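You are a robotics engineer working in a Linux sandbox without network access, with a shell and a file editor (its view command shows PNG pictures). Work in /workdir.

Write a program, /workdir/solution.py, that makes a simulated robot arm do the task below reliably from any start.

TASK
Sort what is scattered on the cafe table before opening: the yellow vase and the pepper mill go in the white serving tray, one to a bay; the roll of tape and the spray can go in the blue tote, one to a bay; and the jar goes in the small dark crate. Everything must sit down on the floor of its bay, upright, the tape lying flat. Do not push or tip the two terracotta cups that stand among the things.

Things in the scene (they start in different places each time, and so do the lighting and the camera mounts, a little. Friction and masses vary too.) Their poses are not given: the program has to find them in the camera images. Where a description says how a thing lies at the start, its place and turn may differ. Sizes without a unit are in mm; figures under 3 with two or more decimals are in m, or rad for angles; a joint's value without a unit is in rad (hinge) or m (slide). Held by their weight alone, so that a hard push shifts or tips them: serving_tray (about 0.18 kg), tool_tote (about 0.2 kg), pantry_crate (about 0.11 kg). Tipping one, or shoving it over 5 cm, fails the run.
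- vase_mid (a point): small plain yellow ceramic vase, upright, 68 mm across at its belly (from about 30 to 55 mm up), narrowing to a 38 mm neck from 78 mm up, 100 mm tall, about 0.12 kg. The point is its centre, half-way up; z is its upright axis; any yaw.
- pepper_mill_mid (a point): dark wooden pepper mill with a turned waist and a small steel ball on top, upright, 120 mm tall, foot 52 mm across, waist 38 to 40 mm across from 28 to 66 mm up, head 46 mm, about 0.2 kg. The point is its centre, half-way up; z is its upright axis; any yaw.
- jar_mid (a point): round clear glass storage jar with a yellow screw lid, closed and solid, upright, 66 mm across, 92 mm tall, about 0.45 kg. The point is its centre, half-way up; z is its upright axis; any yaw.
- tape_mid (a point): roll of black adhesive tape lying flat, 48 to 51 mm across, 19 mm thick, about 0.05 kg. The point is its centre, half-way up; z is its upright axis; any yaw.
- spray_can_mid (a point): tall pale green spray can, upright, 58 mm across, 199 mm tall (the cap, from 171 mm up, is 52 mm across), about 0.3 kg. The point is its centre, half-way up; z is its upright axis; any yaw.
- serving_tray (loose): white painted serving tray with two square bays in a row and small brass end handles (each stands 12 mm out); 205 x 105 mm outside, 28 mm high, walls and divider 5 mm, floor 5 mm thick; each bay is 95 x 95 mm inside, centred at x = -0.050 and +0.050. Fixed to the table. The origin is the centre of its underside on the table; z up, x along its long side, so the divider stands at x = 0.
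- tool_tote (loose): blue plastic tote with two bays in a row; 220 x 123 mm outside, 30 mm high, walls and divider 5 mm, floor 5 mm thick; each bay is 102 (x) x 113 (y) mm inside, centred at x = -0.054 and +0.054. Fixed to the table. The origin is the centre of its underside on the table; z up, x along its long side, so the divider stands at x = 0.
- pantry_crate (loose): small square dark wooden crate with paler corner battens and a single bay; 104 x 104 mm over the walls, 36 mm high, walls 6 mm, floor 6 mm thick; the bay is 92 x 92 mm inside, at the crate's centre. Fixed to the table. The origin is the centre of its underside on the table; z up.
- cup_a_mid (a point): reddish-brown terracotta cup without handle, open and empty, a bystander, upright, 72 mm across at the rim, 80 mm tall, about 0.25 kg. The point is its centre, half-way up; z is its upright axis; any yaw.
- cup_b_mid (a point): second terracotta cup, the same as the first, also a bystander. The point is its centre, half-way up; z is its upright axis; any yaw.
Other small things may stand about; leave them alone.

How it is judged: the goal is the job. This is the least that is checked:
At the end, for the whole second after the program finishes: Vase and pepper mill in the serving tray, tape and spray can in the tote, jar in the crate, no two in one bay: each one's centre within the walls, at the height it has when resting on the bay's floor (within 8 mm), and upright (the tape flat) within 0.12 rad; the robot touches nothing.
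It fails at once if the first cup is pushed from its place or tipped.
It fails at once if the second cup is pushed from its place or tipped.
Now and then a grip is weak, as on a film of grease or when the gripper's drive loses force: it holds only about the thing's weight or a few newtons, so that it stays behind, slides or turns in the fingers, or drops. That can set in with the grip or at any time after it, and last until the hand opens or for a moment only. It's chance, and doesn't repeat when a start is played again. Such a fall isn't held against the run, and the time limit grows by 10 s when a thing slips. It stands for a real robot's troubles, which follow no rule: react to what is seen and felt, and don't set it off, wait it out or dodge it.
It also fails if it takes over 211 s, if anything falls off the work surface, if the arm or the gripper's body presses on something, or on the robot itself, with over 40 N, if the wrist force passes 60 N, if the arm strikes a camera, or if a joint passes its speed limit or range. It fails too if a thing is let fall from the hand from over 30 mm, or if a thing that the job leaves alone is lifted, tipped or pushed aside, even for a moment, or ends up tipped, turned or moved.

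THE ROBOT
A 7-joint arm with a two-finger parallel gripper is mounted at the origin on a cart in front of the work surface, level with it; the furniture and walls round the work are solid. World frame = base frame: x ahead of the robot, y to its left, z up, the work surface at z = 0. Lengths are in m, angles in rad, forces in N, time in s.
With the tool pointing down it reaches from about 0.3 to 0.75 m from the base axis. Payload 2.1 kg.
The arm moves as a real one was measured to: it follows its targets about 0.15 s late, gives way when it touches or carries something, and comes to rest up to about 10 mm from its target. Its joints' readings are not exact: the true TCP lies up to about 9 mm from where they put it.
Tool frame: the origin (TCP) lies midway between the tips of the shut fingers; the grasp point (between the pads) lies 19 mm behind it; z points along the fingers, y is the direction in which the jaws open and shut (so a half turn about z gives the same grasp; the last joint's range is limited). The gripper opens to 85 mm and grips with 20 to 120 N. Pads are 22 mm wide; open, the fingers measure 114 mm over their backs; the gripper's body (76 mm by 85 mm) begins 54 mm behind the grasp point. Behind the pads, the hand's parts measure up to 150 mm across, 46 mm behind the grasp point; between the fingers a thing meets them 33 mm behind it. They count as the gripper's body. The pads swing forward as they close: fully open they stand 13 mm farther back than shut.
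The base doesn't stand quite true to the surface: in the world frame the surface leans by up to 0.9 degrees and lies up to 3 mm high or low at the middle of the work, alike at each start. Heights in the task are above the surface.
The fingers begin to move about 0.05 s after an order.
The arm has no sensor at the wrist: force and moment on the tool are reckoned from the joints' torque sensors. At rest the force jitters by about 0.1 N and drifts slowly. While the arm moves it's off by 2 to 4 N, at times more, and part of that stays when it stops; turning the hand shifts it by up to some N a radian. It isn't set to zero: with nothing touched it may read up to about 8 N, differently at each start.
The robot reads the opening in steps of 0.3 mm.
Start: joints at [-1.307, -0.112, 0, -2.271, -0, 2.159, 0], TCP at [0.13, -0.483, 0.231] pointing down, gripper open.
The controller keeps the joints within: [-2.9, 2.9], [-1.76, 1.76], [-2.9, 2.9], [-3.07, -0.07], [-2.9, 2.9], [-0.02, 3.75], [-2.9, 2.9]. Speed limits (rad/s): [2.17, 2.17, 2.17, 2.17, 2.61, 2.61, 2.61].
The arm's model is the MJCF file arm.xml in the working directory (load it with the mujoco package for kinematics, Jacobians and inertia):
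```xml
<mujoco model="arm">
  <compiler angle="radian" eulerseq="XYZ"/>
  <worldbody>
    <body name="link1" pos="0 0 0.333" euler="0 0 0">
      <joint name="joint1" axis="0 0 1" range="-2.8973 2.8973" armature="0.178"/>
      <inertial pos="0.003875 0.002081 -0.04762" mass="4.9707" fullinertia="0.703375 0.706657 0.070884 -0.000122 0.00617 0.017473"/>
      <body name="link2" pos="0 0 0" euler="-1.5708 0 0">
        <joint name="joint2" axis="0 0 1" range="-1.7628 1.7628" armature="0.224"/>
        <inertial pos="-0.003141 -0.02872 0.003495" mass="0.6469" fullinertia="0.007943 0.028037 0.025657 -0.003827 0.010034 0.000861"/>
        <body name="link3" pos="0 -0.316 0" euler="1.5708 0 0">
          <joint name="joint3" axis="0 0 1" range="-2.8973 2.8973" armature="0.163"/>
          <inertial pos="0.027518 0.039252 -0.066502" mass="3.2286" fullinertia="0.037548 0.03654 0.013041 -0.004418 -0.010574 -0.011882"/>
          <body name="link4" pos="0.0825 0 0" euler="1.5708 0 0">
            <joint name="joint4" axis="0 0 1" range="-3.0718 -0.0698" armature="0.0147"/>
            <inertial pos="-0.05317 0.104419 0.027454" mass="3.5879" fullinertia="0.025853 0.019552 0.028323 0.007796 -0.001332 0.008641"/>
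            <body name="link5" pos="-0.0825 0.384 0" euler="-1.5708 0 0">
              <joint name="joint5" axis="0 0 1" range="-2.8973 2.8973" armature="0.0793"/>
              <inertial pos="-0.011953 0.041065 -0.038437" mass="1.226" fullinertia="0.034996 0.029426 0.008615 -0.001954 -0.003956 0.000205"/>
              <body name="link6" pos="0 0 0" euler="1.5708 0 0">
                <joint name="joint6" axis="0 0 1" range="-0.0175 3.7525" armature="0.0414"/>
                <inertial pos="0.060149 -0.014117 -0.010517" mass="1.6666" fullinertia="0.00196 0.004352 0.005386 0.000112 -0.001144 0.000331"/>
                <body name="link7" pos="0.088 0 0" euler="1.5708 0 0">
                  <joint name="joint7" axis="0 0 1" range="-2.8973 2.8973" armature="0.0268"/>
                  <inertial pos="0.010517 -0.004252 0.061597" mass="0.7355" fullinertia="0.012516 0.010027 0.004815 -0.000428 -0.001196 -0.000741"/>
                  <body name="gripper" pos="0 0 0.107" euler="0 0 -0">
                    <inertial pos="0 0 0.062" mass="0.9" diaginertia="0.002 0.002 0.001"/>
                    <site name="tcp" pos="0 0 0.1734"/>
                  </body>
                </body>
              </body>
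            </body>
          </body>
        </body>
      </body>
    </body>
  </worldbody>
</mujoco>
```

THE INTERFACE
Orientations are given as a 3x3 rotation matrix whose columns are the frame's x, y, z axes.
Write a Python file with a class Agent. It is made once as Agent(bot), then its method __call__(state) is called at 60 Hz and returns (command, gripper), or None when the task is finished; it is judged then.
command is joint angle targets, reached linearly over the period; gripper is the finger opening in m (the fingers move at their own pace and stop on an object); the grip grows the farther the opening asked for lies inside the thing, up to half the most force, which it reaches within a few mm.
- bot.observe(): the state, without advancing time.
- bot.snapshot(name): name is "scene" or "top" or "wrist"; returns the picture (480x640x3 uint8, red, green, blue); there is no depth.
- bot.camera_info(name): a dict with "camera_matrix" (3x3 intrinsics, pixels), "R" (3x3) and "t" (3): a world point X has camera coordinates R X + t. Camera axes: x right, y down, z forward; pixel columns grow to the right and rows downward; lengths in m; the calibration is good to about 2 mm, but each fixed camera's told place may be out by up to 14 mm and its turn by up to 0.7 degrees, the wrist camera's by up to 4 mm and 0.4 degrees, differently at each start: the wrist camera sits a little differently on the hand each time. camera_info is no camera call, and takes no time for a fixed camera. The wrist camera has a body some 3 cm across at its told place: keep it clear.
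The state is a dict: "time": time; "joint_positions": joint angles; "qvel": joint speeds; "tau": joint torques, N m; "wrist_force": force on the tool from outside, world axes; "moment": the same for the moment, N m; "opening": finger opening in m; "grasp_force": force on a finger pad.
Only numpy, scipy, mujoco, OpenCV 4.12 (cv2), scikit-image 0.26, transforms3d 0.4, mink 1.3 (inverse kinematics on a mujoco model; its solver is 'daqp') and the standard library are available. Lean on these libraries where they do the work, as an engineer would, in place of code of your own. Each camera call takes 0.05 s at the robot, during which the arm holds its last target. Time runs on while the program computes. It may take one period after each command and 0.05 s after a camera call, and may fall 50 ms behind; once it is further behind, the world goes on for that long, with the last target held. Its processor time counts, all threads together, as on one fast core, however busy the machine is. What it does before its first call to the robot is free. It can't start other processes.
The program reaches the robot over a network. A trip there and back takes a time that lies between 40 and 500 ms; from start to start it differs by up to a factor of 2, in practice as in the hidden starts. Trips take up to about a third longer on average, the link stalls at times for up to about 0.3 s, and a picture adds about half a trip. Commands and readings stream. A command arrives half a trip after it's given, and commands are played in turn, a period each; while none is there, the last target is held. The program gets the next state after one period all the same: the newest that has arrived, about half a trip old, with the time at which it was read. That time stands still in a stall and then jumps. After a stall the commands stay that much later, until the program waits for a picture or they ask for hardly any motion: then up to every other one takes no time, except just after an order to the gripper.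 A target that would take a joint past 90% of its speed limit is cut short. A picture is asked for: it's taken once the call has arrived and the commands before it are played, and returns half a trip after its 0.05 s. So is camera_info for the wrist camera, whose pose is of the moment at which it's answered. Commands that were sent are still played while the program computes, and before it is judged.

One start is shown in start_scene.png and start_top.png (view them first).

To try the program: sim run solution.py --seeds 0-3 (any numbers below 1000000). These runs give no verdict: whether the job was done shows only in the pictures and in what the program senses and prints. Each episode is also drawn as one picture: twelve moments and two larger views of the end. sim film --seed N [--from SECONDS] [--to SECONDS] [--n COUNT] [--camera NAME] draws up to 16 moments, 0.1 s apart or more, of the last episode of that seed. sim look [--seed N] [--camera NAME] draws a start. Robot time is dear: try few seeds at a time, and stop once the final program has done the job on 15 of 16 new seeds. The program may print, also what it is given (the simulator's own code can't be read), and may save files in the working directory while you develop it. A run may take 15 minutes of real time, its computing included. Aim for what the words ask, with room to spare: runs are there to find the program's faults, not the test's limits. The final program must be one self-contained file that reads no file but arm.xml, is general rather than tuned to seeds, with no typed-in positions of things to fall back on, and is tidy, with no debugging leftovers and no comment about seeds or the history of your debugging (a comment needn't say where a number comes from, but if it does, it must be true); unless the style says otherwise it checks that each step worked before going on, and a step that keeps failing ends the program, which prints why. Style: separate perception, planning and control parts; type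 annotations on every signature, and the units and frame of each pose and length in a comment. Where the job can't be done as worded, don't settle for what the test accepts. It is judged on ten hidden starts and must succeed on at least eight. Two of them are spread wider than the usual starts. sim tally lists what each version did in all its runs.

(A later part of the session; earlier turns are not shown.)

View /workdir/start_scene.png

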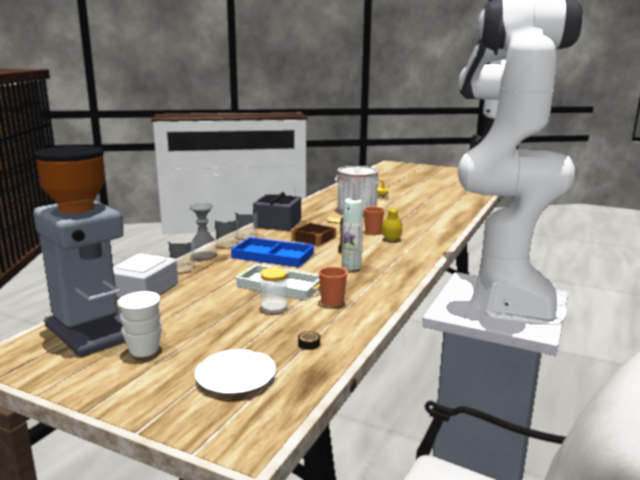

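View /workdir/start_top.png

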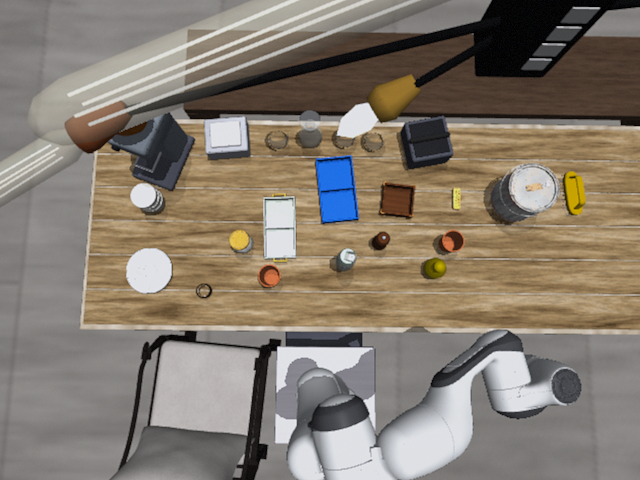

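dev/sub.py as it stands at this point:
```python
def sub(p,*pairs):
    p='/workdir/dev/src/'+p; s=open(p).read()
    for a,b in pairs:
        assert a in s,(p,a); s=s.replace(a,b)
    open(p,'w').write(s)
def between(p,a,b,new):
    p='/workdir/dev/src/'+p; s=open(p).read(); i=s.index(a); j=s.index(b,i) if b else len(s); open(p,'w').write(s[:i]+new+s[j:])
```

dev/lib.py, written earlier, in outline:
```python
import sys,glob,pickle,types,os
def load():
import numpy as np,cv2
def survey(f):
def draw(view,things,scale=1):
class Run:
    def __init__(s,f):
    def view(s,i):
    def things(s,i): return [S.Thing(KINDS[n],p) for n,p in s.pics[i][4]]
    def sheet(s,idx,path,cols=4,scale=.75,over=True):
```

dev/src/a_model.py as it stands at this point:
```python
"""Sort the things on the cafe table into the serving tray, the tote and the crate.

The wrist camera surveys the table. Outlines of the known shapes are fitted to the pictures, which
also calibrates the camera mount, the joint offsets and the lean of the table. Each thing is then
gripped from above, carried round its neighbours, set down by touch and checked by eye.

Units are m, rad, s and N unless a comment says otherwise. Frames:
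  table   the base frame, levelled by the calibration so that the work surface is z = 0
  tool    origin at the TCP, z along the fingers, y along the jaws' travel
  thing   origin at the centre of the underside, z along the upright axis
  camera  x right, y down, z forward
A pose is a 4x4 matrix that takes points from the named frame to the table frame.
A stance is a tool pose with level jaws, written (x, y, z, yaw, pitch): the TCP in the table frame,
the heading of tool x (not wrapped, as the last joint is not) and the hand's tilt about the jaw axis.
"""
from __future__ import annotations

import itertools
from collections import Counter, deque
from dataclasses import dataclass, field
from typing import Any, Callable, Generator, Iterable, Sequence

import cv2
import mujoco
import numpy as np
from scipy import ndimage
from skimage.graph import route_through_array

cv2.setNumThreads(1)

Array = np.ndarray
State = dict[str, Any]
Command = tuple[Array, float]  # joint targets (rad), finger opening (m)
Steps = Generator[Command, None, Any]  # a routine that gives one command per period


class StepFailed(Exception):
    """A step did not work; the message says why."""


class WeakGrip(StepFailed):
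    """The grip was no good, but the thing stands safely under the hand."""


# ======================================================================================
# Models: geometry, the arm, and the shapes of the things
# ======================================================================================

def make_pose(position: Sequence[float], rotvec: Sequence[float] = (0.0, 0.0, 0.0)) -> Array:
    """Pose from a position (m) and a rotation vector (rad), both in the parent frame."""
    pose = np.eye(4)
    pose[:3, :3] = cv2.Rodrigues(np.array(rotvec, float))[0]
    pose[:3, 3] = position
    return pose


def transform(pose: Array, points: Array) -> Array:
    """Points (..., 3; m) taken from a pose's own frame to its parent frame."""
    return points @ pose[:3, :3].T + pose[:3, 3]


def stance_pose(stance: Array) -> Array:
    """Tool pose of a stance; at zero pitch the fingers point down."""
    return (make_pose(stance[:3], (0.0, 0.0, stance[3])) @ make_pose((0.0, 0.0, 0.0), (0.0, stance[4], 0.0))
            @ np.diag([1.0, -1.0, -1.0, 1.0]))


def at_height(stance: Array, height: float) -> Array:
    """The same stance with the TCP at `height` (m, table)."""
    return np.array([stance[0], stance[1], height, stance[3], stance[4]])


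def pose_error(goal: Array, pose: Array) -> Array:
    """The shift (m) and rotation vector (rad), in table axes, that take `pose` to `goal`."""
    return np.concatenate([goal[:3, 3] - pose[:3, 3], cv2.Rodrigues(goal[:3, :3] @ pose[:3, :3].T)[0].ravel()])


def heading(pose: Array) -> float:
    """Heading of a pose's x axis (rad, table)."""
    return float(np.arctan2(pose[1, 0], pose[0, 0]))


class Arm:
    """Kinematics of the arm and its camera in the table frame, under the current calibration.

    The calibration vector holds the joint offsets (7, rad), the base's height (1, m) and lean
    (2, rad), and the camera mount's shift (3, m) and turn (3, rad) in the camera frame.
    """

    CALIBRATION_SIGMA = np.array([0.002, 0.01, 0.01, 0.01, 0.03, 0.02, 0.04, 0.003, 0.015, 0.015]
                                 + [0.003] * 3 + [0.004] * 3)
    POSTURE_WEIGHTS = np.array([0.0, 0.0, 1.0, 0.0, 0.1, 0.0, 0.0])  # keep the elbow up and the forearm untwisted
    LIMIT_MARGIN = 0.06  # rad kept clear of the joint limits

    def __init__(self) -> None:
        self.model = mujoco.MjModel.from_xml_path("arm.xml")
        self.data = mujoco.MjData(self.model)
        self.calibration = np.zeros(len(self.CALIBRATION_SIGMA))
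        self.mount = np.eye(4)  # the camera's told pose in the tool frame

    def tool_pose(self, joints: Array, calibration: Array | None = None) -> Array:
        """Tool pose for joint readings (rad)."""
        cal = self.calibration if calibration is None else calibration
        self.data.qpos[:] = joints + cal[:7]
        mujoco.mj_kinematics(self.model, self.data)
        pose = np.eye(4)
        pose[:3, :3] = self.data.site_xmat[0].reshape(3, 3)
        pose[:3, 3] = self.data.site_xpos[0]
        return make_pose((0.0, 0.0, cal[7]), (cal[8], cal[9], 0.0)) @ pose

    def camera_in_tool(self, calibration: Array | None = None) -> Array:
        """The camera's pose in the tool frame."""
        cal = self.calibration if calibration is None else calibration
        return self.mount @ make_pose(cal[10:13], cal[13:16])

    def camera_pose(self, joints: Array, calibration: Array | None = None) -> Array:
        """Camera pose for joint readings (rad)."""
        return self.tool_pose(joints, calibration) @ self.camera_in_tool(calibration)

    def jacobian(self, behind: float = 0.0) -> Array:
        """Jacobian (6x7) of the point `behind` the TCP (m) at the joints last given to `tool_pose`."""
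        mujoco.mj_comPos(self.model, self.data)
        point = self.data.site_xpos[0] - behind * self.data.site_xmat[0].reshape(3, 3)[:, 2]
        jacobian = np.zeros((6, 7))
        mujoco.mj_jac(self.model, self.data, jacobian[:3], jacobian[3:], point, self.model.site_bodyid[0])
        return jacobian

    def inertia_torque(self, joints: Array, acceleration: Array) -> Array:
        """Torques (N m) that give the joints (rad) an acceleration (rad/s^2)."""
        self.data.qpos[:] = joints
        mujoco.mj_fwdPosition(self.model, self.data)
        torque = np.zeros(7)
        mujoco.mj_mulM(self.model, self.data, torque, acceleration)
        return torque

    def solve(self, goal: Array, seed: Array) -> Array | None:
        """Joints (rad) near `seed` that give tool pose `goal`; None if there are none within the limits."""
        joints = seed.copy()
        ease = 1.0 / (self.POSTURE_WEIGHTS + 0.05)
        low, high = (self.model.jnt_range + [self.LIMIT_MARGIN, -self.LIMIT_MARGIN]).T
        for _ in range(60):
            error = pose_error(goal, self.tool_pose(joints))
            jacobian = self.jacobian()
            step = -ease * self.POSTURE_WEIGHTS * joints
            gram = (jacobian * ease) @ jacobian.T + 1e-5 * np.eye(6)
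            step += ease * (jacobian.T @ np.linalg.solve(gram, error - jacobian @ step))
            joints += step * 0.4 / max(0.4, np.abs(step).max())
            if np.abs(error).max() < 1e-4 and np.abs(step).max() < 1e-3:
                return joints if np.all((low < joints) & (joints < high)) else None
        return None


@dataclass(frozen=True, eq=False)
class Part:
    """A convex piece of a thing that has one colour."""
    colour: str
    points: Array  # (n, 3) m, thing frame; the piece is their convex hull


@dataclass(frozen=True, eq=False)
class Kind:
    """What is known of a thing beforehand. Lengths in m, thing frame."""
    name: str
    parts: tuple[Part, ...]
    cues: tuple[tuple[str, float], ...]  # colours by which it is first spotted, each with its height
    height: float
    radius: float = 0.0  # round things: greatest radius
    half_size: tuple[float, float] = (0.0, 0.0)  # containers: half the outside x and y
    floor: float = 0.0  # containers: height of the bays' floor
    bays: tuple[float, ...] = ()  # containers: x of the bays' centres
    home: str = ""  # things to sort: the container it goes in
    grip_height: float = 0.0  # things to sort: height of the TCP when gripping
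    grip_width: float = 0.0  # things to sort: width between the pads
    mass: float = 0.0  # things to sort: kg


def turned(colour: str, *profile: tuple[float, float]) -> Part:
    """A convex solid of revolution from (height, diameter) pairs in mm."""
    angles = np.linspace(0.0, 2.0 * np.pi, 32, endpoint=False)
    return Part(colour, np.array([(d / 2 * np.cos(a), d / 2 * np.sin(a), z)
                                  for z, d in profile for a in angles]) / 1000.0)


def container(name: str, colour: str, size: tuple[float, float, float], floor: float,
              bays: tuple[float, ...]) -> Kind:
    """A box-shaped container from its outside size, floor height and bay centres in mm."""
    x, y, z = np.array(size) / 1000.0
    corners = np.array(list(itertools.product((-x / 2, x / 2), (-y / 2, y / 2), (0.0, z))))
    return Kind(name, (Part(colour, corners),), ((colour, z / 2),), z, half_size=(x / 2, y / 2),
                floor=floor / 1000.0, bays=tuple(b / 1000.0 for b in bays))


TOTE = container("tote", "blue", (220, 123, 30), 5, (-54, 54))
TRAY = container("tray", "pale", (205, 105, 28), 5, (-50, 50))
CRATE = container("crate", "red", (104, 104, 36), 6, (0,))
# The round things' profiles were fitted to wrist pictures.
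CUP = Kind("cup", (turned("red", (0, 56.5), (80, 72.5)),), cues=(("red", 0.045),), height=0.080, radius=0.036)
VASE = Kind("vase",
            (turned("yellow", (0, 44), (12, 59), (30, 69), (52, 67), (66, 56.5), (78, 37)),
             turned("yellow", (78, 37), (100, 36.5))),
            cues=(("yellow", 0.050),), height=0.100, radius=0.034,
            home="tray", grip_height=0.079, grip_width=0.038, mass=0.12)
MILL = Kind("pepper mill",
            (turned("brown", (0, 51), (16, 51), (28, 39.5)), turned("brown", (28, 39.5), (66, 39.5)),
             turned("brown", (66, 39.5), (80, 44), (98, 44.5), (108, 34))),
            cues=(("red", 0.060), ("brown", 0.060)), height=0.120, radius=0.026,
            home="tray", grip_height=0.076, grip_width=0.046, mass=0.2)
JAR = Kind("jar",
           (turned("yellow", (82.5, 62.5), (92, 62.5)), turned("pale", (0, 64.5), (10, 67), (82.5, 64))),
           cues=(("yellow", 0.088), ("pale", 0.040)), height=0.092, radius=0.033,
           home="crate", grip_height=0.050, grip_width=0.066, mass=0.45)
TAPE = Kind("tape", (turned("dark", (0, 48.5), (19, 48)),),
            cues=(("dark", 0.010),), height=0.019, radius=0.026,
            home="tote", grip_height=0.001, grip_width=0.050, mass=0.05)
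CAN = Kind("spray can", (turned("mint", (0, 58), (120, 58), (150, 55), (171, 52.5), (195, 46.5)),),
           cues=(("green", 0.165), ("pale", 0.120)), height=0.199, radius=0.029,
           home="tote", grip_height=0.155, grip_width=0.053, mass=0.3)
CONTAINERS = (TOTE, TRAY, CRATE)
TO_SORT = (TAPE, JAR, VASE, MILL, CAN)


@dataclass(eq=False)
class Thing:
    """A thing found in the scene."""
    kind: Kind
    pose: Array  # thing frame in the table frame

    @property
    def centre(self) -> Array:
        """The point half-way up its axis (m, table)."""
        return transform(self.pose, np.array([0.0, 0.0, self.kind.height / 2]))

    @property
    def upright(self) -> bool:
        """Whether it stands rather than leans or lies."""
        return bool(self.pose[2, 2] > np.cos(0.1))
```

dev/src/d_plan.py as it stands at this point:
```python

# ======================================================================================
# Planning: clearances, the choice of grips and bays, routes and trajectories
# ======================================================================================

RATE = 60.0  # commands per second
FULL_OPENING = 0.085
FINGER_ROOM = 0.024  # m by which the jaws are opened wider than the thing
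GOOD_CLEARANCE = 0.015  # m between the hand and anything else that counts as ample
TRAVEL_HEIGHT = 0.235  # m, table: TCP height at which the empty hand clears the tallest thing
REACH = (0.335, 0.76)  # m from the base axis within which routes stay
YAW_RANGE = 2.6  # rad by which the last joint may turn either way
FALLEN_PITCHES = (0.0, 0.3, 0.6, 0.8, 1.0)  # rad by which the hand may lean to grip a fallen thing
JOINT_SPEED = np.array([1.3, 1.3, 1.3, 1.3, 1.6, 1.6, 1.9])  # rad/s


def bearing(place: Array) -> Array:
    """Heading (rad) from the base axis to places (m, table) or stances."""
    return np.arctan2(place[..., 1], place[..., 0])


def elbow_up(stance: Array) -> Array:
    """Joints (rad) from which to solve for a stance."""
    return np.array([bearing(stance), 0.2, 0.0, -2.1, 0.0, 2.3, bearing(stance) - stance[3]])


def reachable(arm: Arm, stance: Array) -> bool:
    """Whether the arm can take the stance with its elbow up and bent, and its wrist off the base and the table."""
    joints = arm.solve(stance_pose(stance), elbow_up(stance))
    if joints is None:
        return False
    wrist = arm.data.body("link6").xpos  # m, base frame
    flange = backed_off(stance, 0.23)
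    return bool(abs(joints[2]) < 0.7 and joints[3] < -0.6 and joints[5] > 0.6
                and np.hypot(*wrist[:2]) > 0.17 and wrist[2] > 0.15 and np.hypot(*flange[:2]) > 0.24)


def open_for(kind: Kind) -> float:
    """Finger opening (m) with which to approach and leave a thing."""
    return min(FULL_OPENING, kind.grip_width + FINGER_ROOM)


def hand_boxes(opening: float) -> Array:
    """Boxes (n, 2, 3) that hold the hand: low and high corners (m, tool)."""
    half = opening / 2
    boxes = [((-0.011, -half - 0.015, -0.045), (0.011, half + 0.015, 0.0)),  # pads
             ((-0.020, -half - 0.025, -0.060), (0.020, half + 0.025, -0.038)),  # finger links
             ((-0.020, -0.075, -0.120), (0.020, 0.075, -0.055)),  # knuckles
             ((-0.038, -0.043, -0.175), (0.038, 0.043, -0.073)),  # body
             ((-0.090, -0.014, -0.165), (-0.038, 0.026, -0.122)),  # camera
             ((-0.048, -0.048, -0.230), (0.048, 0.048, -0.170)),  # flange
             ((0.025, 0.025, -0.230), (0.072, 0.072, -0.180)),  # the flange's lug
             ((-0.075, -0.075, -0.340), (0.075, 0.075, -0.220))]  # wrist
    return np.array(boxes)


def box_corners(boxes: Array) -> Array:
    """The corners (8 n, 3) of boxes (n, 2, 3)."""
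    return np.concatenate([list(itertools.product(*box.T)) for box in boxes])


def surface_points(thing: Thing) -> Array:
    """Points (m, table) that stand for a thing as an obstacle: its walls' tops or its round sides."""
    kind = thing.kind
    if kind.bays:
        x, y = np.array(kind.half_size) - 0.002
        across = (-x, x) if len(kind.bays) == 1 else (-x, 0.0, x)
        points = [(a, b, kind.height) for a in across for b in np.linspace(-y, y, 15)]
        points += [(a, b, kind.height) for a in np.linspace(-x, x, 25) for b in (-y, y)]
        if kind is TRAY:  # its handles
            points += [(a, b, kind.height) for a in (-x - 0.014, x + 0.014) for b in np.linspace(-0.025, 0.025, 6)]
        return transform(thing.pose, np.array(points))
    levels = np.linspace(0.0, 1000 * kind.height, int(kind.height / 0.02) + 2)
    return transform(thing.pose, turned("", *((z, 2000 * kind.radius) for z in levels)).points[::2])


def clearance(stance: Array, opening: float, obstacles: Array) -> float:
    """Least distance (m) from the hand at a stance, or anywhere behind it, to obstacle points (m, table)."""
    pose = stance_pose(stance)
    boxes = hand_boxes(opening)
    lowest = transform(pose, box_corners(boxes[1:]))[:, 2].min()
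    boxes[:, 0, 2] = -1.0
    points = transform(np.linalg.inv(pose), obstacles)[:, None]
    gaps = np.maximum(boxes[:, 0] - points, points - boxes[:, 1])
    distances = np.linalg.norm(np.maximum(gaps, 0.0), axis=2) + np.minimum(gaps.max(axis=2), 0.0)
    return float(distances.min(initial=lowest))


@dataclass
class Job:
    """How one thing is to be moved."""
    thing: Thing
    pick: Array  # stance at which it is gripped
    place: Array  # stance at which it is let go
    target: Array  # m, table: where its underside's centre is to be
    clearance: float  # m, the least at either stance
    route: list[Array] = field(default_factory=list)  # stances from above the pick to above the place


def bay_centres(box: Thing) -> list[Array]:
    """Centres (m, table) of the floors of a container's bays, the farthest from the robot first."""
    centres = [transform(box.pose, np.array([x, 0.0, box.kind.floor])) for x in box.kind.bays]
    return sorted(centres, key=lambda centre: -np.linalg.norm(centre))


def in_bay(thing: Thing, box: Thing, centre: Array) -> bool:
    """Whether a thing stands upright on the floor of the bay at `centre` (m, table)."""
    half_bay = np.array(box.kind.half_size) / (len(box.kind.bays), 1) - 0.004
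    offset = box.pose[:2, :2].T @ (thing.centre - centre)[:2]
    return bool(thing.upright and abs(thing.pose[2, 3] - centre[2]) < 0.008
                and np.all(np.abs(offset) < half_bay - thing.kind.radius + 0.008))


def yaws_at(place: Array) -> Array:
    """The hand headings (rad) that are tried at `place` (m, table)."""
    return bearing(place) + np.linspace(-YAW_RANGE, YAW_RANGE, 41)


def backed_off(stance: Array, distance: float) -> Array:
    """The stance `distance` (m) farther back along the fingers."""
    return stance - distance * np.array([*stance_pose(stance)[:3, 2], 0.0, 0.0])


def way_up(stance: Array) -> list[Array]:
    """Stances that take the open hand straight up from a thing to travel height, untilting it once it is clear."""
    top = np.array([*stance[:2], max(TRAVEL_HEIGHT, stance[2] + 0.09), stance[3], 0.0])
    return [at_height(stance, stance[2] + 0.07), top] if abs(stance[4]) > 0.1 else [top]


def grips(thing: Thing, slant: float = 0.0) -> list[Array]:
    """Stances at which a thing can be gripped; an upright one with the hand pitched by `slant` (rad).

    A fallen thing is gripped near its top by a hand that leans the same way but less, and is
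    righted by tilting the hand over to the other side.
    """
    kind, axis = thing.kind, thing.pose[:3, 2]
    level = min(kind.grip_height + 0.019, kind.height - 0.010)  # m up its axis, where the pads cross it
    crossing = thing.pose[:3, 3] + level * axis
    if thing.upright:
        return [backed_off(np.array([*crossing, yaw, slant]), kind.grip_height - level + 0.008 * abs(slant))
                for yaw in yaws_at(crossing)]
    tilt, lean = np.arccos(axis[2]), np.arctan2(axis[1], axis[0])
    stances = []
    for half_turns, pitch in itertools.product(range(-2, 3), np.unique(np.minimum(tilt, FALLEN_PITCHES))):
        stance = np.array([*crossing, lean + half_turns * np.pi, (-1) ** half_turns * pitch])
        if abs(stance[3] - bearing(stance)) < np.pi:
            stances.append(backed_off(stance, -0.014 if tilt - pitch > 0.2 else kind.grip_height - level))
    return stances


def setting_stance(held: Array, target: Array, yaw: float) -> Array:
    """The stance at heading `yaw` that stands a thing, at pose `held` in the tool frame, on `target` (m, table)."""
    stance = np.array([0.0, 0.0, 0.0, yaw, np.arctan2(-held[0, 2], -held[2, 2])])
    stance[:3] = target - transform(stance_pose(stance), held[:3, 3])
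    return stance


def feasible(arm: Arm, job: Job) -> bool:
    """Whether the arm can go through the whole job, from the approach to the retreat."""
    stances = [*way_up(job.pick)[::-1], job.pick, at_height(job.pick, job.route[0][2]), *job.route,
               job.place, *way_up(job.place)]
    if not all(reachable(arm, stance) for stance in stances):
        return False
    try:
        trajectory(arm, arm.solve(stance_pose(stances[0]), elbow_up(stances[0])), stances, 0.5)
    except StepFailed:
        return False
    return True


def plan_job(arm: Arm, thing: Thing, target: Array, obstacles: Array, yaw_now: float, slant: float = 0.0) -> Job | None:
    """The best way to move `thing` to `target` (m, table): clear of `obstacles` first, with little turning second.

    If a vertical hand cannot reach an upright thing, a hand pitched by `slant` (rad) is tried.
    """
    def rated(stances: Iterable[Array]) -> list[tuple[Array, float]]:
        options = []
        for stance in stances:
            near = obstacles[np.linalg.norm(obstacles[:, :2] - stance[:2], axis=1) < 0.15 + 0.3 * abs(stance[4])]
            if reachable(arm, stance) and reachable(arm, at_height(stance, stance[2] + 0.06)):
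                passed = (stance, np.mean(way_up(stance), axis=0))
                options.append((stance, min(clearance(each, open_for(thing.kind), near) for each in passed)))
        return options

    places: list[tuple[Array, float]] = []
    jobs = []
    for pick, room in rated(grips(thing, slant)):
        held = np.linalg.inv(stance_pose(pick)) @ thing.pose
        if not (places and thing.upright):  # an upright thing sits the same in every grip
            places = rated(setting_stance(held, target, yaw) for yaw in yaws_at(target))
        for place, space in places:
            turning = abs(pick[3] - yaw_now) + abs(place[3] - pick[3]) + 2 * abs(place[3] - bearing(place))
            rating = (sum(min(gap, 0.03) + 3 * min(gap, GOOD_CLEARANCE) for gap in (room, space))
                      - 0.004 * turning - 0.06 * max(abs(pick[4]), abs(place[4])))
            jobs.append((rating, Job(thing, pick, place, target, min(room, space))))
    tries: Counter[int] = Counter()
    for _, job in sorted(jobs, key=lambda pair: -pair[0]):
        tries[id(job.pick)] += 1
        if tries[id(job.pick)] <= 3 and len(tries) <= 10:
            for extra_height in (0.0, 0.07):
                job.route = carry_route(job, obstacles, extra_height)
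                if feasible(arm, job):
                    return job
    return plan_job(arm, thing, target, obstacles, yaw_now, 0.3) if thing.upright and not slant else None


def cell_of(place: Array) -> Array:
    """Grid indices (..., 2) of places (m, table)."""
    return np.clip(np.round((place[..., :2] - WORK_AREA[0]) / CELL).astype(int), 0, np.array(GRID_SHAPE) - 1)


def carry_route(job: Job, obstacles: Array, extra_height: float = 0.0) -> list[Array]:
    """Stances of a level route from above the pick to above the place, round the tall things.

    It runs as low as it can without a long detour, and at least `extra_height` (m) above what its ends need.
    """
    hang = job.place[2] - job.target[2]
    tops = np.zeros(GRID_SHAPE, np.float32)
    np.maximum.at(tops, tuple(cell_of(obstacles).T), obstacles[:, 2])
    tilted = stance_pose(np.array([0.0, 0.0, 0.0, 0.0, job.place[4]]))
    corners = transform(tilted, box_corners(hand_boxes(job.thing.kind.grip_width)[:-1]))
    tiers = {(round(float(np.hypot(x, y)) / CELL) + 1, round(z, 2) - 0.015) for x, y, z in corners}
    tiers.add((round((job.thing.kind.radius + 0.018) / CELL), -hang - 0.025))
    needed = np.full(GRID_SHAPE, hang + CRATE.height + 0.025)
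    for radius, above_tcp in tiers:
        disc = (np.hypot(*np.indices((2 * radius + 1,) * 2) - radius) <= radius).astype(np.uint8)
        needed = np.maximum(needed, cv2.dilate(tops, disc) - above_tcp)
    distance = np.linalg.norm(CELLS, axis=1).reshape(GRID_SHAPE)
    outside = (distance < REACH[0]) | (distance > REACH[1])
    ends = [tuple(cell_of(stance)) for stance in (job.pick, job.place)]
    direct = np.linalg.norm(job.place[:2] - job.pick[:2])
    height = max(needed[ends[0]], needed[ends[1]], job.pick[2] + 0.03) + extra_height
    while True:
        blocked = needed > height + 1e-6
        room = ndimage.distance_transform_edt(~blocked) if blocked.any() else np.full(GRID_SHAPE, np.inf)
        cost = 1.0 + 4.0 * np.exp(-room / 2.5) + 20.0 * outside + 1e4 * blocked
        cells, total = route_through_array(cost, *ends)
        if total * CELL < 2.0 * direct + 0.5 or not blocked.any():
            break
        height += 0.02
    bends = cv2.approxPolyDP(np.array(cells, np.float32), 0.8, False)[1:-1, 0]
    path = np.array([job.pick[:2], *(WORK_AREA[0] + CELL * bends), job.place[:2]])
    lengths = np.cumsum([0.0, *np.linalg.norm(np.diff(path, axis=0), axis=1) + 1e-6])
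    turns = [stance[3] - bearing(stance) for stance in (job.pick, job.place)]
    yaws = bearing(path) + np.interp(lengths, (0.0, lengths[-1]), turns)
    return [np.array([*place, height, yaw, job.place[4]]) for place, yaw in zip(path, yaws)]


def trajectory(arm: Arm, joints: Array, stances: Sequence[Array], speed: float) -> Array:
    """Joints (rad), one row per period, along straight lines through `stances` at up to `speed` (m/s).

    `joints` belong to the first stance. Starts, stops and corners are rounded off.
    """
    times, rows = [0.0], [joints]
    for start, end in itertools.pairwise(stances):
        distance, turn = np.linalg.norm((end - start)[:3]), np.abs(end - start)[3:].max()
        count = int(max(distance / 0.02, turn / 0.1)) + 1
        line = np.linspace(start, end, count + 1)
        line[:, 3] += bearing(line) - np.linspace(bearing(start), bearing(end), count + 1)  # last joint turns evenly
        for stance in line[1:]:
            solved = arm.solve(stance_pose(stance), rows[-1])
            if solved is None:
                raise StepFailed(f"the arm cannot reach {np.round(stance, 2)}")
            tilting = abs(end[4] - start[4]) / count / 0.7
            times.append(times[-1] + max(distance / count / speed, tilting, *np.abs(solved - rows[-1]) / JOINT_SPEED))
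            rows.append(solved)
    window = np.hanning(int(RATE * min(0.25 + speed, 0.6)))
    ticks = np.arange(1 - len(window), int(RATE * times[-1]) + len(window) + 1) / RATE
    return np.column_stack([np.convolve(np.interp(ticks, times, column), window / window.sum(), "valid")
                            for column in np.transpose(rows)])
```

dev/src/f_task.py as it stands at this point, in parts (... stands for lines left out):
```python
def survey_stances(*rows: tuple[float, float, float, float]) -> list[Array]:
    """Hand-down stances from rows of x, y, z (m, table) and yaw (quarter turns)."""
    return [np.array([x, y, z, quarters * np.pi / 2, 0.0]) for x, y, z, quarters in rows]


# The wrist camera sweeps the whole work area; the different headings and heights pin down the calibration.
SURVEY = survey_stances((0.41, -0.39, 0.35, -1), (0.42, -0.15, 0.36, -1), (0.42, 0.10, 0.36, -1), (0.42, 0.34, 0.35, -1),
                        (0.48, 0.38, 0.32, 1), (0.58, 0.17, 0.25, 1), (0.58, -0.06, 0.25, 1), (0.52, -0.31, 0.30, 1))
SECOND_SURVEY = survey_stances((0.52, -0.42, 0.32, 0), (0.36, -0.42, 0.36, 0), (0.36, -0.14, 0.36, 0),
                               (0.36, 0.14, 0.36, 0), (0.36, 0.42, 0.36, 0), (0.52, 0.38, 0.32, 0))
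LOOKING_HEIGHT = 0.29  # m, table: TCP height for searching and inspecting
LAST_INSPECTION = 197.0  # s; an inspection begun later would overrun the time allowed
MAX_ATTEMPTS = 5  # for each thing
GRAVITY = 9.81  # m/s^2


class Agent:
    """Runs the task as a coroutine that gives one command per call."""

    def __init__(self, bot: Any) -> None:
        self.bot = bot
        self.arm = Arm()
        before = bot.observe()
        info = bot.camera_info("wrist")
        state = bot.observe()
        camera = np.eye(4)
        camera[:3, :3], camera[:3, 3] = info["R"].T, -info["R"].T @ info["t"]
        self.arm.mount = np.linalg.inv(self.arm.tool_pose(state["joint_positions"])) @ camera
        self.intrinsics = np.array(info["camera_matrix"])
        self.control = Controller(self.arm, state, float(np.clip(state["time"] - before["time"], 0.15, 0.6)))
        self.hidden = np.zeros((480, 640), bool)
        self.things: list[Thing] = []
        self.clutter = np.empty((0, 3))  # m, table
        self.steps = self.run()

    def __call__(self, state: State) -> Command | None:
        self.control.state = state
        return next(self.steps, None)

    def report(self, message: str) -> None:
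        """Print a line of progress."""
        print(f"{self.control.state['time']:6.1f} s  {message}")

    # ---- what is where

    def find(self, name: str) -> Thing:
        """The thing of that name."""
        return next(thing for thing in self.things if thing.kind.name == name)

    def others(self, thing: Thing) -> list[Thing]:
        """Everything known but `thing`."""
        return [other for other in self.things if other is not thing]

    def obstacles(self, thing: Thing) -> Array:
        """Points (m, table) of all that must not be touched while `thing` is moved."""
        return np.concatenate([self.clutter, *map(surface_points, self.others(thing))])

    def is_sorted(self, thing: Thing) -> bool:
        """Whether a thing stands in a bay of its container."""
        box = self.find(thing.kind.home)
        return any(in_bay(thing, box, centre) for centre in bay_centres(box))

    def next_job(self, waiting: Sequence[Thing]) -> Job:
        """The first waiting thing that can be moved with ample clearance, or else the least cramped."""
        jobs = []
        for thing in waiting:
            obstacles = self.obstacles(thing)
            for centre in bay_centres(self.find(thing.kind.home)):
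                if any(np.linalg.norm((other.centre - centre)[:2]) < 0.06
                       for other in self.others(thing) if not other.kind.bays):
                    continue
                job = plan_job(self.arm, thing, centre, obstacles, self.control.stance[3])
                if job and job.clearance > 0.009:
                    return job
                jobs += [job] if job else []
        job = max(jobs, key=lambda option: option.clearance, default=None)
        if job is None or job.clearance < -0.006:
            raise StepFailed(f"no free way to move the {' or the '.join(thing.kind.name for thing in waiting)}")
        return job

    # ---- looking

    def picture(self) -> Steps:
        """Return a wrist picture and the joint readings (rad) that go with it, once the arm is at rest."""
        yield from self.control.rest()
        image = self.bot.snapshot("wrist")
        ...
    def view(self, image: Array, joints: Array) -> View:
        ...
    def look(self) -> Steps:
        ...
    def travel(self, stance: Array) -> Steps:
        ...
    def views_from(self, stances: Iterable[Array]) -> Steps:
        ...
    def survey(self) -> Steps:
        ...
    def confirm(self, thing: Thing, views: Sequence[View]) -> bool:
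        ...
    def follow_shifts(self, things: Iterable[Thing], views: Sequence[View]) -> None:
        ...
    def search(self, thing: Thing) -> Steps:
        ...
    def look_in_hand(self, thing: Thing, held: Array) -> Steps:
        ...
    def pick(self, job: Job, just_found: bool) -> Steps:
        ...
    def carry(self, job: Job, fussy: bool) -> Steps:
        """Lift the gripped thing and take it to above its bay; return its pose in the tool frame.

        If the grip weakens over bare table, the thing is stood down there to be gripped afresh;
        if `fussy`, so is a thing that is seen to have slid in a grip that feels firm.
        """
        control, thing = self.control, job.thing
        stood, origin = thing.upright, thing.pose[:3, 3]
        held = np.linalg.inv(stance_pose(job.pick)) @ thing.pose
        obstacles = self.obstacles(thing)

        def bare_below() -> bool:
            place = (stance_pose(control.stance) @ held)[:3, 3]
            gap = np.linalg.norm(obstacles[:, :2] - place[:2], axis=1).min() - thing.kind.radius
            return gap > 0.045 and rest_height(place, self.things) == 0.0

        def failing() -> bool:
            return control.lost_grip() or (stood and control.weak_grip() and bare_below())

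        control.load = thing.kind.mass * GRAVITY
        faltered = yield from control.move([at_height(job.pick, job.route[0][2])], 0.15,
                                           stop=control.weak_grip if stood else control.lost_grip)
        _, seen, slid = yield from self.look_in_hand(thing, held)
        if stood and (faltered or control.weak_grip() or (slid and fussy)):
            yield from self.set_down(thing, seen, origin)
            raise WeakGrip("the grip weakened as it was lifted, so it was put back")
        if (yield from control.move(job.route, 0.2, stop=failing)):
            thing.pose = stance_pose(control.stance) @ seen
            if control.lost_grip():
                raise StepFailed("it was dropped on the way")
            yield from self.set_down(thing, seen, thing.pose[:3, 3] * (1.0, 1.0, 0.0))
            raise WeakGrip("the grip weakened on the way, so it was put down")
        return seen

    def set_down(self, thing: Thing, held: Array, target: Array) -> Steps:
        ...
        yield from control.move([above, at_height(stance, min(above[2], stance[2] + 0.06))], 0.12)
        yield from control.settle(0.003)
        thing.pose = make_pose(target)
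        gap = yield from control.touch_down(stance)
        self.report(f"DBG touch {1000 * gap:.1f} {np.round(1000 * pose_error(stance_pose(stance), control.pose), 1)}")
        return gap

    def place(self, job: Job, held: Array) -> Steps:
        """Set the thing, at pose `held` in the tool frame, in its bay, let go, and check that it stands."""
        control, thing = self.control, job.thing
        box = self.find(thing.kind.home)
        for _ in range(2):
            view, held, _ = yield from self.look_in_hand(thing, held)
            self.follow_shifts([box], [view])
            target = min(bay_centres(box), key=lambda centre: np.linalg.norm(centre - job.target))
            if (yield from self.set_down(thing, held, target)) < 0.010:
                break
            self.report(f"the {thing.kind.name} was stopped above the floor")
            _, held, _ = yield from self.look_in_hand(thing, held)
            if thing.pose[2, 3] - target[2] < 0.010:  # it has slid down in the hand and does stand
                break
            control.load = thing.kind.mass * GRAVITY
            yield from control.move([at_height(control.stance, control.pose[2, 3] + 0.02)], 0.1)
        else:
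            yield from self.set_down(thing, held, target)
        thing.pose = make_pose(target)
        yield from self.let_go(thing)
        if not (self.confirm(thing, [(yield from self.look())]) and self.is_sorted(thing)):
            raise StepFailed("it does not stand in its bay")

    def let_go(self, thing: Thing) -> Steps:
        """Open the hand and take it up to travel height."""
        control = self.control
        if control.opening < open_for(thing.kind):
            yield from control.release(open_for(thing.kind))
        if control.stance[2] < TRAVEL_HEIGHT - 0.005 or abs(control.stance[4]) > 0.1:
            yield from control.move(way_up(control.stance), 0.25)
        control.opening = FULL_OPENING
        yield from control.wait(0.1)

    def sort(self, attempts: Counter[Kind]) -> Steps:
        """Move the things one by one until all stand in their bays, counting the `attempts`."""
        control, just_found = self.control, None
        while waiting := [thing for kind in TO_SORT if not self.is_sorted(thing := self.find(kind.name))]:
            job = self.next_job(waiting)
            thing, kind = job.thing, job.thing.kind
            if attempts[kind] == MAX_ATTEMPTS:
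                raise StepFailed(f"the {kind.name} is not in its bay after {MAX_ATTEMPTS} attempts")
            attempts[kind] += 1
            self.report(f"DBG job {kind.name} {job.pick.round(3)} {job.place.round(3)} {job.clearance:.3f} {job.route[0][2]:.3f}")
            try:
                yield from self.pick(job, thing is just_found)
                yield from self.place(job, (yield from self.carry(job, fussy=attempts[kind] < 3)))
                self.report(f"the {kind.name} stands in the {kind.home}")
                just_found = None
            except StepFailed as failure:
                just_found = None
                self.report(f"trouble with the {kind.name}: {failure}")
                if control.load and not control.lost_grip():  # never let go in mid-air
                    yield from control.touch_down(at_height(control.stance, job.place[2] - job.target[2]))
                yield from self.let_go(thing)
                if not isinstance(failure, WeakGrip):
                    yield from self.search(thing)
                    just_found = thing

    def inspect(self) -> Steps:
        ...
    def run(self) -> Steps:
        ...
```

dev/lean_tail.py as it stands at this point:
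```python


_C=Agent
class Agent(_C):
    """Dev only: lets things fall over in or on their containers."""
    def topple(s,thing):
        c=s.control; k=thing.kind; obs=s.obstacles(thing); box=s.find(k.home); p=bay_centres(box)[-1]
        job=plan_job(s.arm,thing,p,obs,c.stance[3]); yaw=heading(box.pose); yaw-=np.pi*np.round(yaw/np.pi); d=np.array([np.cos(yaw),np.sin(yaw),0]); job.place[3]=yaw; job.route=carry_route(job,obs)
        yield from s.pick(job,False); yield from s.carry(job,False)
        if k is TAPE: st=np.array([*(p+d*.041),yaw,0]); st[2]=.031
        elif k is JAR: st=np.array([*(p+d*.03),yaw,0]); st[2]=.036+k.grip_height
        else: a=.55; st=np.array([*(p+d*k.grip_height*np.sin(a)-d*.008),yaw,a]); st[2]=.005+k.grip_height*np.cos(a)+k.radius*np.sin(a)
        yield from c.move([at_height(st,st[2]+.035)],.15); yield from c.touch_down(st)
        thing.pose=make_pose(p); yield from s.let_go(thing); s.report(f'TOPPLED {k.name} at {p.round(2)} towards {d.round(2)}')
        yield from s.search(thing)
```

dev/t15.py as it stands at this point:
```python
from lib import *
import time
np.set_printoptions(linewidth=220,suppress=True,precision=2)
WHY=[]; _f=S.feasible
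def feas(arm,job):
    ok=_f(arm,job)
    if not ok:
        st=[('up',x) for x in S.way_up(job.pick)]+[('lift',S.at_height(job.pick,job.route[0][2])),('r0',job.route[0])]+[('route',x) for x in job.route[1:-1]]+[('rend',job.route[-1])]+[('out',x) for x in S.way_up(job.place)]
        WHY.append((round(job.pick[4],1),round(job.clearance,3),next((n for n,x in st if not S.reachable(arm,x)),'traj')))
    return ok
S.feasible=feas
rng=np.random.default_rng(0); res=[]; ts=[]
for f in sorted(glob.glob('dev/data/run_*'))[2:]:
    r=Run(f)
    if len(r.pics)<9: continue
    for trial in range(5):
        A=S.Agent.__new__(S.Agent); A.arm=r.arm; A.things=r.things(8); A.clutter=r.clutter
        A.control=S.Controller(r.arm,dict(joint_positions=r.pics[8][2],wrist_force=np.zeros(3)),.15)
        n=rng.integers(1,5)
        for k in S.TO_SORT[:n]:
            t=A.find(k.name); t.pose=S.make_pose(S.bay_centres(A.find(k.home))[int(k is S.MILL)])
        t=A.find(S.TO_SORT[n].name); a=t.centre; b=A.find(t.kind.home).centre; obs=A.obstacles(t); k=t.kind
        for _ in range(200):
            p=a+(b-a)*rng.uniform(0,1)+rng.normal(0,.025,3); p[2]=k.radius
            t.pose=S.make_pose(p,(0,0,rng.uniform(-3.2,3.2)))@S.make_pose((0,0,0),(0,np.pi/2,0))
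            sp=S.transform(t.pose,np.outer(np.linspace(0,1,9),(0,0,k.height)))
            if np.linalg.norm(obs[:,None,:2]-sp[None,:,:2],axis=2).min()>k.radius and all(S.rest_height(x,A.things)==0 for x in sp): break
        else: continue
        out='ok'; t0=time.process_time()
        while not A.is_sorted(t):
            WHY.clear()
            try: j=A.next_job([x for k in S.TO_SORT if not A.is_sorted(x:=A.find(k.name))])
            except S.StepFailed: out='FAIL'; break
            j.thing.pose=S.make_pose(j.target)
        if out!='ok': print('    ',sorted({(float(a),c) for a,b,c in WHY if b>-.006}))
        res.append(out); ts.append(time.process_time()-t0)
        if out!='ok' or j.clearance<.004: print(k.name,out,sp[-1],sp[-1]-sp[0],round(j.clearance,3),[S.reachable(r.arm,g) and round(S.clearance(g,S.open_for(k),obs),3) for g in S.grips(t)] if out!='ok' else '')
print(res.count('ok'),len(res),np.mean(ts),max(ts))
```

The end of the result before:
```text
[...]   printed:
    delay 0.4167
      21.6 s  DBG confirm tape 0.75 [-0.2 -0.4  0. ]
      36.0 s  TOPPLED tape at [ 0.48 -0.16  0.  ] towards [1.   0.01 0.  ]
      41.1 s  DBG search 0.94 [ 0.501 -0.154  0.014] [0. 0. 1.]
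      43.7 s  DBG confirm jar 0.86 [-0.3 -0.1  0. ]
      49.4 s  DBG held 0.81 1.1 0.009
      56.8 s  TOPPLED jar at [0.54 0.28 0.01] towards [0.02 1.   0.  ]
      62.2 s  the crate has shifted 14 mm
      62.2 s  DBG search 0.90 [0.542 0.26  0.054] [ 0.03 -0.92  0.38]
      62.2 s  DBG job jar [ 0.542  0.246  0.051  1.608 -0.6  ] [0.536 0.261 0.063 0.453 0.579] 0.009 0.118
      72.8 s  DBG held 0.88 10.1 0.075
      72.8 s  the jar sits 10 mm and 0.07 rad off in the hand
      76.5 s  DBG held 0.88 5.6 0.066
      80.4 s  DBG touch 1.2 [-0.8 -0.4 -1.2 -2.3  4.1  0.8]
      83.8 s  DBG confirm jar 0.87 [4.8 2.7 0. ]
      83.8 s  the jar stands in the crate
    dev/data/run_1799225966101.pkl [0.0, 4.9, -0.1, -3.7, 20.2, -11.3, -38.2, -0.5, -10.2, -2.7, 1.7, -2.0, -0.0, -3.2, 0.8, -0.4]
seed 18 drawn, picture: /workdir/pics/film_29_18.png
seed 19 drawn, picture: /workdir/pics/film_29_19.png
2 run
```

```bash
cd /workdir/dev; python - <<'EOF'
from sub import *
between('d_plan.py','@dataclass\nclass Job','def bay_centres','''@dataclass
class Job:
    """How one thing is to be moved."""
    thing: Thing
    pick: Array  # stance at which it is gripped
    place: Array  # stance at which it is let go
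    clearance: float  # m, the least at either stance
    route: list[Array] = field(default_factory=list)  # stances from above the pick to above the place

    @property
    def held(self) -> Array:
        """The thing's pose in the tool frame once it is gripped, as long as it has not been moved."""
        return np.linalg.inv(stance_pose(self.pick)) @ self.thing.pose


''')
between('d_plan.py','def setting_stance','def feasible','''def standing_stance(held: Array, target: Array, yaw: float) -> Array:
    """The stance at heading `yaw` that stands a thing, at pose `held` in the tool frame, on `target` (m, table)."""
    stance = np.array([0.0, 0.0, 0.0, yaw, np.arctan2(-held[0, 2], -held[2, 2])])
    stance[:3] = target - transform(stance_pose(stance), held[:3, 3])
    return stance


def laying_stance(held: Array, kind: Kind, middle: Array, yaw: float) -> Array:
    """The stance at heading `yaw` that lays a thing, at pose `held` in the tool frame, across `middle` (m, table)."""
    pitch = standing_stance(held, middle, yaw)[4]
    stance = np.array([0.0, 0.0, 0.0, yaw, pitch - np.copysign(np.pi / 2, pitch)])
    centre = Thing(kind, stance_pose(stance) @ held).centre
    stance[:3] = middle + (0.0, 0.0, kind.radius) - centre
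    return stance


def free_patch(obstacles: Array, length: float) -> Array | None:
    """The roomiest place (m, table) at easy reach for a thing `length` (m) long to lie square to the arm."""
    distance = np.linalg.norm(CELLS, axis=1)
    places = CELLS[(distance > 0.40) & (distance < 0.54) & (np.abs(bearing(CELLS)) < 0.8)]
    across = places[:, ::-1] * (-1.0, 1.0) / np.linalg.norm(places, axis=1, keepdims=True)
    line = places + np.linspace(-0.5, 0.5, 7)[:, None, None] * length * across
    room = KDTree(obstacles[:, :2]).query(line)[0].min(axis=0)
    return np.array([*places[room.argmax()], 0.0]) if room.max() > 0.055 else None


''')
between('d_plan.py','def plan_job','def cell_of','''def plan_job(arm: Arm, thing: Thing, picks: Iterable[Array], placings: Callable[[Array], Iterable[Array]],
             obstacles: Array, yaw_now: float) -> Job | None:
    """The best feasible job: clear of `obstacles` first, with little turning and tilting second.

    `placings` gives the stances to let go at, from the thing's pose in the tool frame.
    """
    def rated(stances: Iterable[Array]) -> list[tuple[Array, float]]:
        options = []
        for stance in stances:
            near = obstacles[np.linalg.norm(obstacles[:, :2] - stance[:2], axis=1) < 0.15 + 0.3 * abs(stance[4])]
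            room = min(clearance(passed, open_for(thing.kind), near)
                       for passed in (stance, np.mean(way_up(stance), axis=0)))
            if room > LEAST_CLEARANCE and all(reachable(arm, at_height(stance, stance[2] + up)) for up in (0.0, 0.06)):
                options.append((stance, room))
        return options

    places: list[tuple[Array, float]] = []
    jobs = []
    for pick, room in rated(picks):
        if not (places and thing.upright):  # an upright thing sits the same in every grip
            places = rated(placings(np.linalg.inv(stance_pose(pick)) @ thing.pose))
        for place, space in places:
            turning = abs(pick[3] - yaw_now) + abs(place[3] - pick[3]) + 2 * abs(place[3] - bearing(place))
            rating = (sum(min(gap, 0.03) + 3 * min(gap, 0.015) for gap in (room, space))
                      - 0.004 * turning - 0.06 * max(abs(pick[4]), abs(place[4])))
            jobs.append((rating, Job(thing, pick, place, min(room, space))))
    tries: Counter[bytes] = Counter()  # by pick, so that one bad pick does not use up all the tries
    for _, job in sorted(jobs, key=lambda pair: -pair[0]):
        tries[job.pick.tobytes()] += 1
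        if tries[job.pick.tobytes()] <= 3 and len(tries) <= 10:
            for extra_height in (0.0, 0.07):
                job.route = carry_route(job, obstacles, extra_height)
                if feasible(arm, job):
                    return job
    return None


def plan_standing(arm: Arm, thing: Thing, target: Array, obstacles: Array, yaw_now: float) -> Job | None:
    """A job that stands `thing` on `target` (m, table)."""
    def placings(held: Array) -> list[Array]:
        return [standing_stance(held, target, yaw) for yaw in yaws_at(target)]

    job = plan_job(arm, thing, grips(thing), placings, obstacles, yaw_now)
    if job is None and thing.upright:  # a slanted hand reaches nearer to the base
        job = plan_job(arm, thing, grips(thing, slant=0.3), placings, obstacles, yaw_now)
    return job


def plan_detour(arm: Arm, thing: Thing, obstacles: Array, yaw_now: float) -> Job | None:
    """A job that takes an awkwardly fallen thing to free table: to stand there or, failing that, to lie handily."""
    patch = free_patch(obstacles, 0.0)
    job = None if patch is None else plan_standing(arm, thing, patch, obstacles, yaw_now)
    patch = free_patch(obstacles, thing.kind.height + 0.08)
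    if job or patch is None:
        return job

    def placings(held: Array) -> list[Array]:
        return [laying_stance(held, thing.kind, patch, bearing(patch) + side * np.pi / 2) for side in (-1, 1)]

    return plan_job(arm, thing, grips(thing), placings, obstacles, yaw_now)


''')
sub('d_plan.py',
("GOOD_CLEARANCE = 0.015  # m between the hand and anything else that counts as ample\n","GOOD_CLEARANCE = 0.009  # m between the hand's boxes and anything else that counts as ample\nLEAST_CLEARANCE = -0.005  # m; the boxes are roomier than the hand\n"),
("    hang = job.place[2] - job.target[2]\n",""),
('''    tiers.add((round((job.thing.kind.radius + 0.018) / CELL), -hang - 0.025))
    needed = np.full(GRID_SHAPE, hang + CRATE.height + 0.025)
''','''    cargo = surface_points(Thing(job.thing.kind, tilted @ job.held))
    underside = cargo[:, 2].min() - 0.025
    tiers.add((round((np.linalg.norm(cargo[:, :2], axis=1).max() + 0.018) / CELL), underside))
    needed = np.full(GRID_SHAPE, CRATE.height - underside)
'''))
sub('a_model.py',("from scipy import ndimage\n","from scipy import ndimage\nfrom scipy.spatial import KDTree\n"))
between('f_task.py','    def next_job','    # ---- looking','''    def next_job(self, waiting: Sequence[Thing]) -> tuple[Job, Array | None]:
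        """The next job, and the centre (m, table) of the bay that it fills: None for a detour.

        It moves the first waiting thing that has ample clearance, or else the least cramped.
        """
        yaw = self.control.stance[3]
        options: list[tuple[Job, Array | None]] = []
        for thing in waiting:
            taken = np.concatenate([surface_points(other) for other in self.others(thing) if not other.kind.bays])
            for centre in bay_centres(self.find(thing.kind.home)):
                if np.linalg.norm(taken[:, :2] - centre[:2], axis=1).min() < thing.kind.radius + 0.008:
                    continue
                if job := plan_standing(self.arm, thing, centre, self.obstacles(thing), yaw):
                    if job.clearance > GOOD_CLEARANCE:
                        return job, centre
                    options.append((job, centre))
        for thing in waiting:
            if not (options or thing.upright) and (job := plan_detour(self.arm, thing, self.obstacles(thing), yaw)):
                options.append((job, None))
        if not options:
            raise StepFailed(f"no free way to move the {' or the '.join(thing.kind.name for thing in waiting)}")
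        return max(options, key=lambda option: option[0].clearance)

''')
sub('f_task.py',
("setting_stance","standing_stance"),
('''        stood, origin = thing.upright, thing.pose[:3, 3]
        held = np.linalg.inv(stance_pose(job.pick)) @ thing.pose
''','''        stood, origin, held = thing.upright, thing.pose[:3, 3], job.held
'''),
('''    def place(self, job: Job, held: Array) -> Steps:
        """Set the thing, at pose `held` in the tool frame, in its bay, let go, and check that it stands."""
        control, thing = self.control, job.thing
''','''    def place(self, thing: Thing, held: Array, bay: Array) -> Steps:
        """Set a thing, at pose `held` in the tool frame, in the bay at `bay` (m, table) and check that it stands."""
        control = self.control
'''),
("centre - job.target","centre - bay"),
('''    def let_go(''','''    def park(self, job: Job, held: Array) -> Steps:
        """End a detour: set the thing, at pose `held` in the tool frame, on the table and see how it settles."""
        control = self.control
        yield from control.move([at_height(job.place, min(control.stance[2], job.place[2] + 0.04))], 0.15)
        yield from control.rest()
        yield from control.touch_down(job.place)
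        job.thing.pose = control.pose @ held
        yield from self.let_go(job.thing)
        yield from self.search(job.thing)

    def let_go('''),
("            job = self.next_job(waiting)\n","            job, bay = self.next_job(waiting)\n"),
('''                yield from self.place(job, (yield from self.carry(job, fussy=attempts[kind] < 3)))
                self.report(f"the {kind.name} stands in the {kind.home}")
                just_found = None
            except StepFailed as failure:
                just_found = None
''','''                just_found = None
                held = yield from self.carry(job, fussy=attempts[kind] < 3)
                if bay is None:
                    yield from self.park(job, held)
                    self.report(f"the {kind.name} has been moved to a handier place")
                else:
                    yield from self.place(thing, held, bay)
                    self.report(f"the {kind.name} stands in the {kind.home}")
            except StepFailed as failure:
                just_found = None
'''),
("control.touch_down(at_height(control.stance, job.place[2] - job.target[2]))","control.touch_down(at_height(control.stance, job.place[2]))"))
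for f in ('topple_tail.py','lean_tail.py'):
    s=open(f).read().replace('plan_job(','plan_standing(').replace("job.route=carry_route(job,obs)\n        yield","job.route=carry_route(job,obs)\n        yield").replace("else: a=.55;","else: a=.45;").replace("st[2]+.035","st[2]+.025"); open(f,'w').write(s)
s=open('t15.py').read()
s=s.replace("try: j=A","try: j,bay=A").replace("j.thing.pose=S.make_pose(j.target)","""j.thing.pose=S.stance_pose(j.place)@j.held
            if bay is None:
                det+=1; print('detour',j.thing.kind.name,j.thing.upright,round(j.clearance,3),j.route[0][2].round(2))
                if det>2: out='LOOP'; break""").replace("out='ok';","out='ok'; det=0;")
s=s.replace("sorted(glob.glob('dev/data/run_*'))[2:]","sorted(glob.glob('dev/data/run_*'))[2:20]").replace("        if out!='ok': print('    '","        if 0: print('    '")
open('t15.py','w').write(s)
open('t18.py','w').write('''from lib import *
np.set_printoptions(linewidth=220,suppress=True,precision=2)
for n,ks in (('5866447',(S.MILL,S.CAN)),('5857002',(S.MILL,)),('5942494',(S.JAR,))):
    r=Run(n); A=S.Agent.__new__(S.Agent); A.arm=r.arm; A.things=r.things(len(r.pics)-1); A.clutter=r.clutter
    A.control=S.Controller(r.arm,dict(joint_positions=r.pics[8][2],wrist_force=np.zeros(3)),.15)
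    if n!='5857002':
        t=A.find(ks[-1].name); V=[r.view(i) for i in range(-3,0)]; A.report=print; A.follow_shifts(A.others(t),V); t.pose=S.find_fallen(t.kind,V,A.others(t))[1].pose
    for _ in range(6):
        w=[x for k in ks if not A.is_sorted(x:=A.find(k.name))]
        if not w: break
        try: j,bay=A.next_job(w)
        except S.StepFailed as e: print(e,[(g[4],S.reachable(r.arm,g),round(S.clearance(g,S.open_for(w[0].kind),A.obstacles(w[0])),3)) for g in S.grips(w[0])]); break
        print(n,j.thing.kind.name,bay,j.pick,j.place,round(j.clearance,3),j.route[0][2]); j.thing.pose=S.stance_pose(j.place)@j.held
''')
EOF
python t18.py | sed 's/np.float64//g'; python t15.py
```

```text
5866447 spray can None [ 0.72 -0.03  0.04  0.1   0.  ] [ 0.4   0.31  0.02 -0.77  0.01] 0.021 0.17500119092827895
5866447 spray can [ 0.64 -0.04  0.01] [ 0.4   0.32  0.02 -0.77  0.8 ] [ 0.65 -0.04  0.17 -0.07 -0.77] 0.031 0.22495701472740662
no free way to move the pepper mill [((0.0), False, -0.009), ((-0.3), False, -0.009), ((-0.6), False, -0.017), ((-0.8), False, -0.03), ((-1.0), False, -0.042), ((0.0), True, -0.009), ((0.3), True, -0.009), ((0.6), False, -0.008), ((0.8), False, -0.03), ((1.0), False, -0.042)]
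5857002 pepper mill None [ 0.69  0.21  0.01 -0.03  0.  ] [ 0.32 -0.26  0.01  0.79 -0.25] -0.0 0.12732090520011408
5857002 pepper mill [0.66 0.21 0.01] [ 0.31 -0.27  0.02  0.79  0.8 ] [ 0.67  0.21  0.09  0.31 -0.77] 0.028 0.1459570147274067
the crate has shifted 11 mm
5942494 jar None [0.66 0.03 0.05 0.07 0.  ] [ 0.32 -0.24  0.02  0.96 -0.38] 0.012 0.08091316137777396
5942494 jar [0.68 0.03 0.01] [ 0.32 -0.24  0.02  0.96 -0.8 ] [0.68 0.02 0.06 1.08 0.77] 0.021 0.11995701472740666
detour vase False 0.058 0.14
vase ok [ 0.48 -0.47  0.03] [ 0.09 -0.04  0.  ] -0.003 
jar FAIL [ 0.59 -0.01  0.03] [0.04 0.08 0.  ] 0.13 [-0.005, -0.006, -0.007, -0.007, -0.007, -0.005, -0.006, -0.007, -0.007, -0.007]
detour pepper mill False 0.016 0.15
vase FAIL [0.45 0.31 0.03] [-0.04  0.09  0.  ] 0.113 [-0.013, -0.011, -0.012, -0.011, -0.048, -0.013, -0.011, -0.012, -0.011, -0.048]
pepper mill ok [ 0.36 -0.18  0.03] [-0.12 -0.02  0.  ] -0.003 
detour jar False 0.043 0.08
spray can FAIL [ 0.38 -0.05  0.03] [-0.19  0.07  0.  ] 0.013 [-0.01, -0.005, False, False, False, False, False, False, 0.003, False]
pepper mill FAIL [0.28 0.   0.03] [-0.11  0.04  0.  ] 0.097 [False, False, False, False, False, False, False, False, False, False]
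spray can FAIL [0.15 0.21 0.03] [-0.19 -0.07  0.  ] 0.017 [False, False, False, False, False, False, False, False, False, False]
detour jar False -0.0 0.12
detour vase False 0.035 0.14
spray can FAIL [ 0.18 -0.15  0.03] [-0.13  0.15  0.  ] 0.043 [False, False, False, False, False, False, False, False, False, False]
detour jar False 0.057 0.08
detour jar False 0.057 0.08
jar ok [0.63 0.42 0.03] [0.09 0.01 0.  ] -0.0 
detour pepper mill False 0.014 0.24
detour pepper mill False 0.019 0.07
detour pepper mill True 0.02 0.24
detour jar False 0.001 0.12
jar ok [ 0.59 -0.42  0.03] [0.07 0.05 0.  ] 0.0 
84 90 1.0530425913111108 3.961556123000001
```

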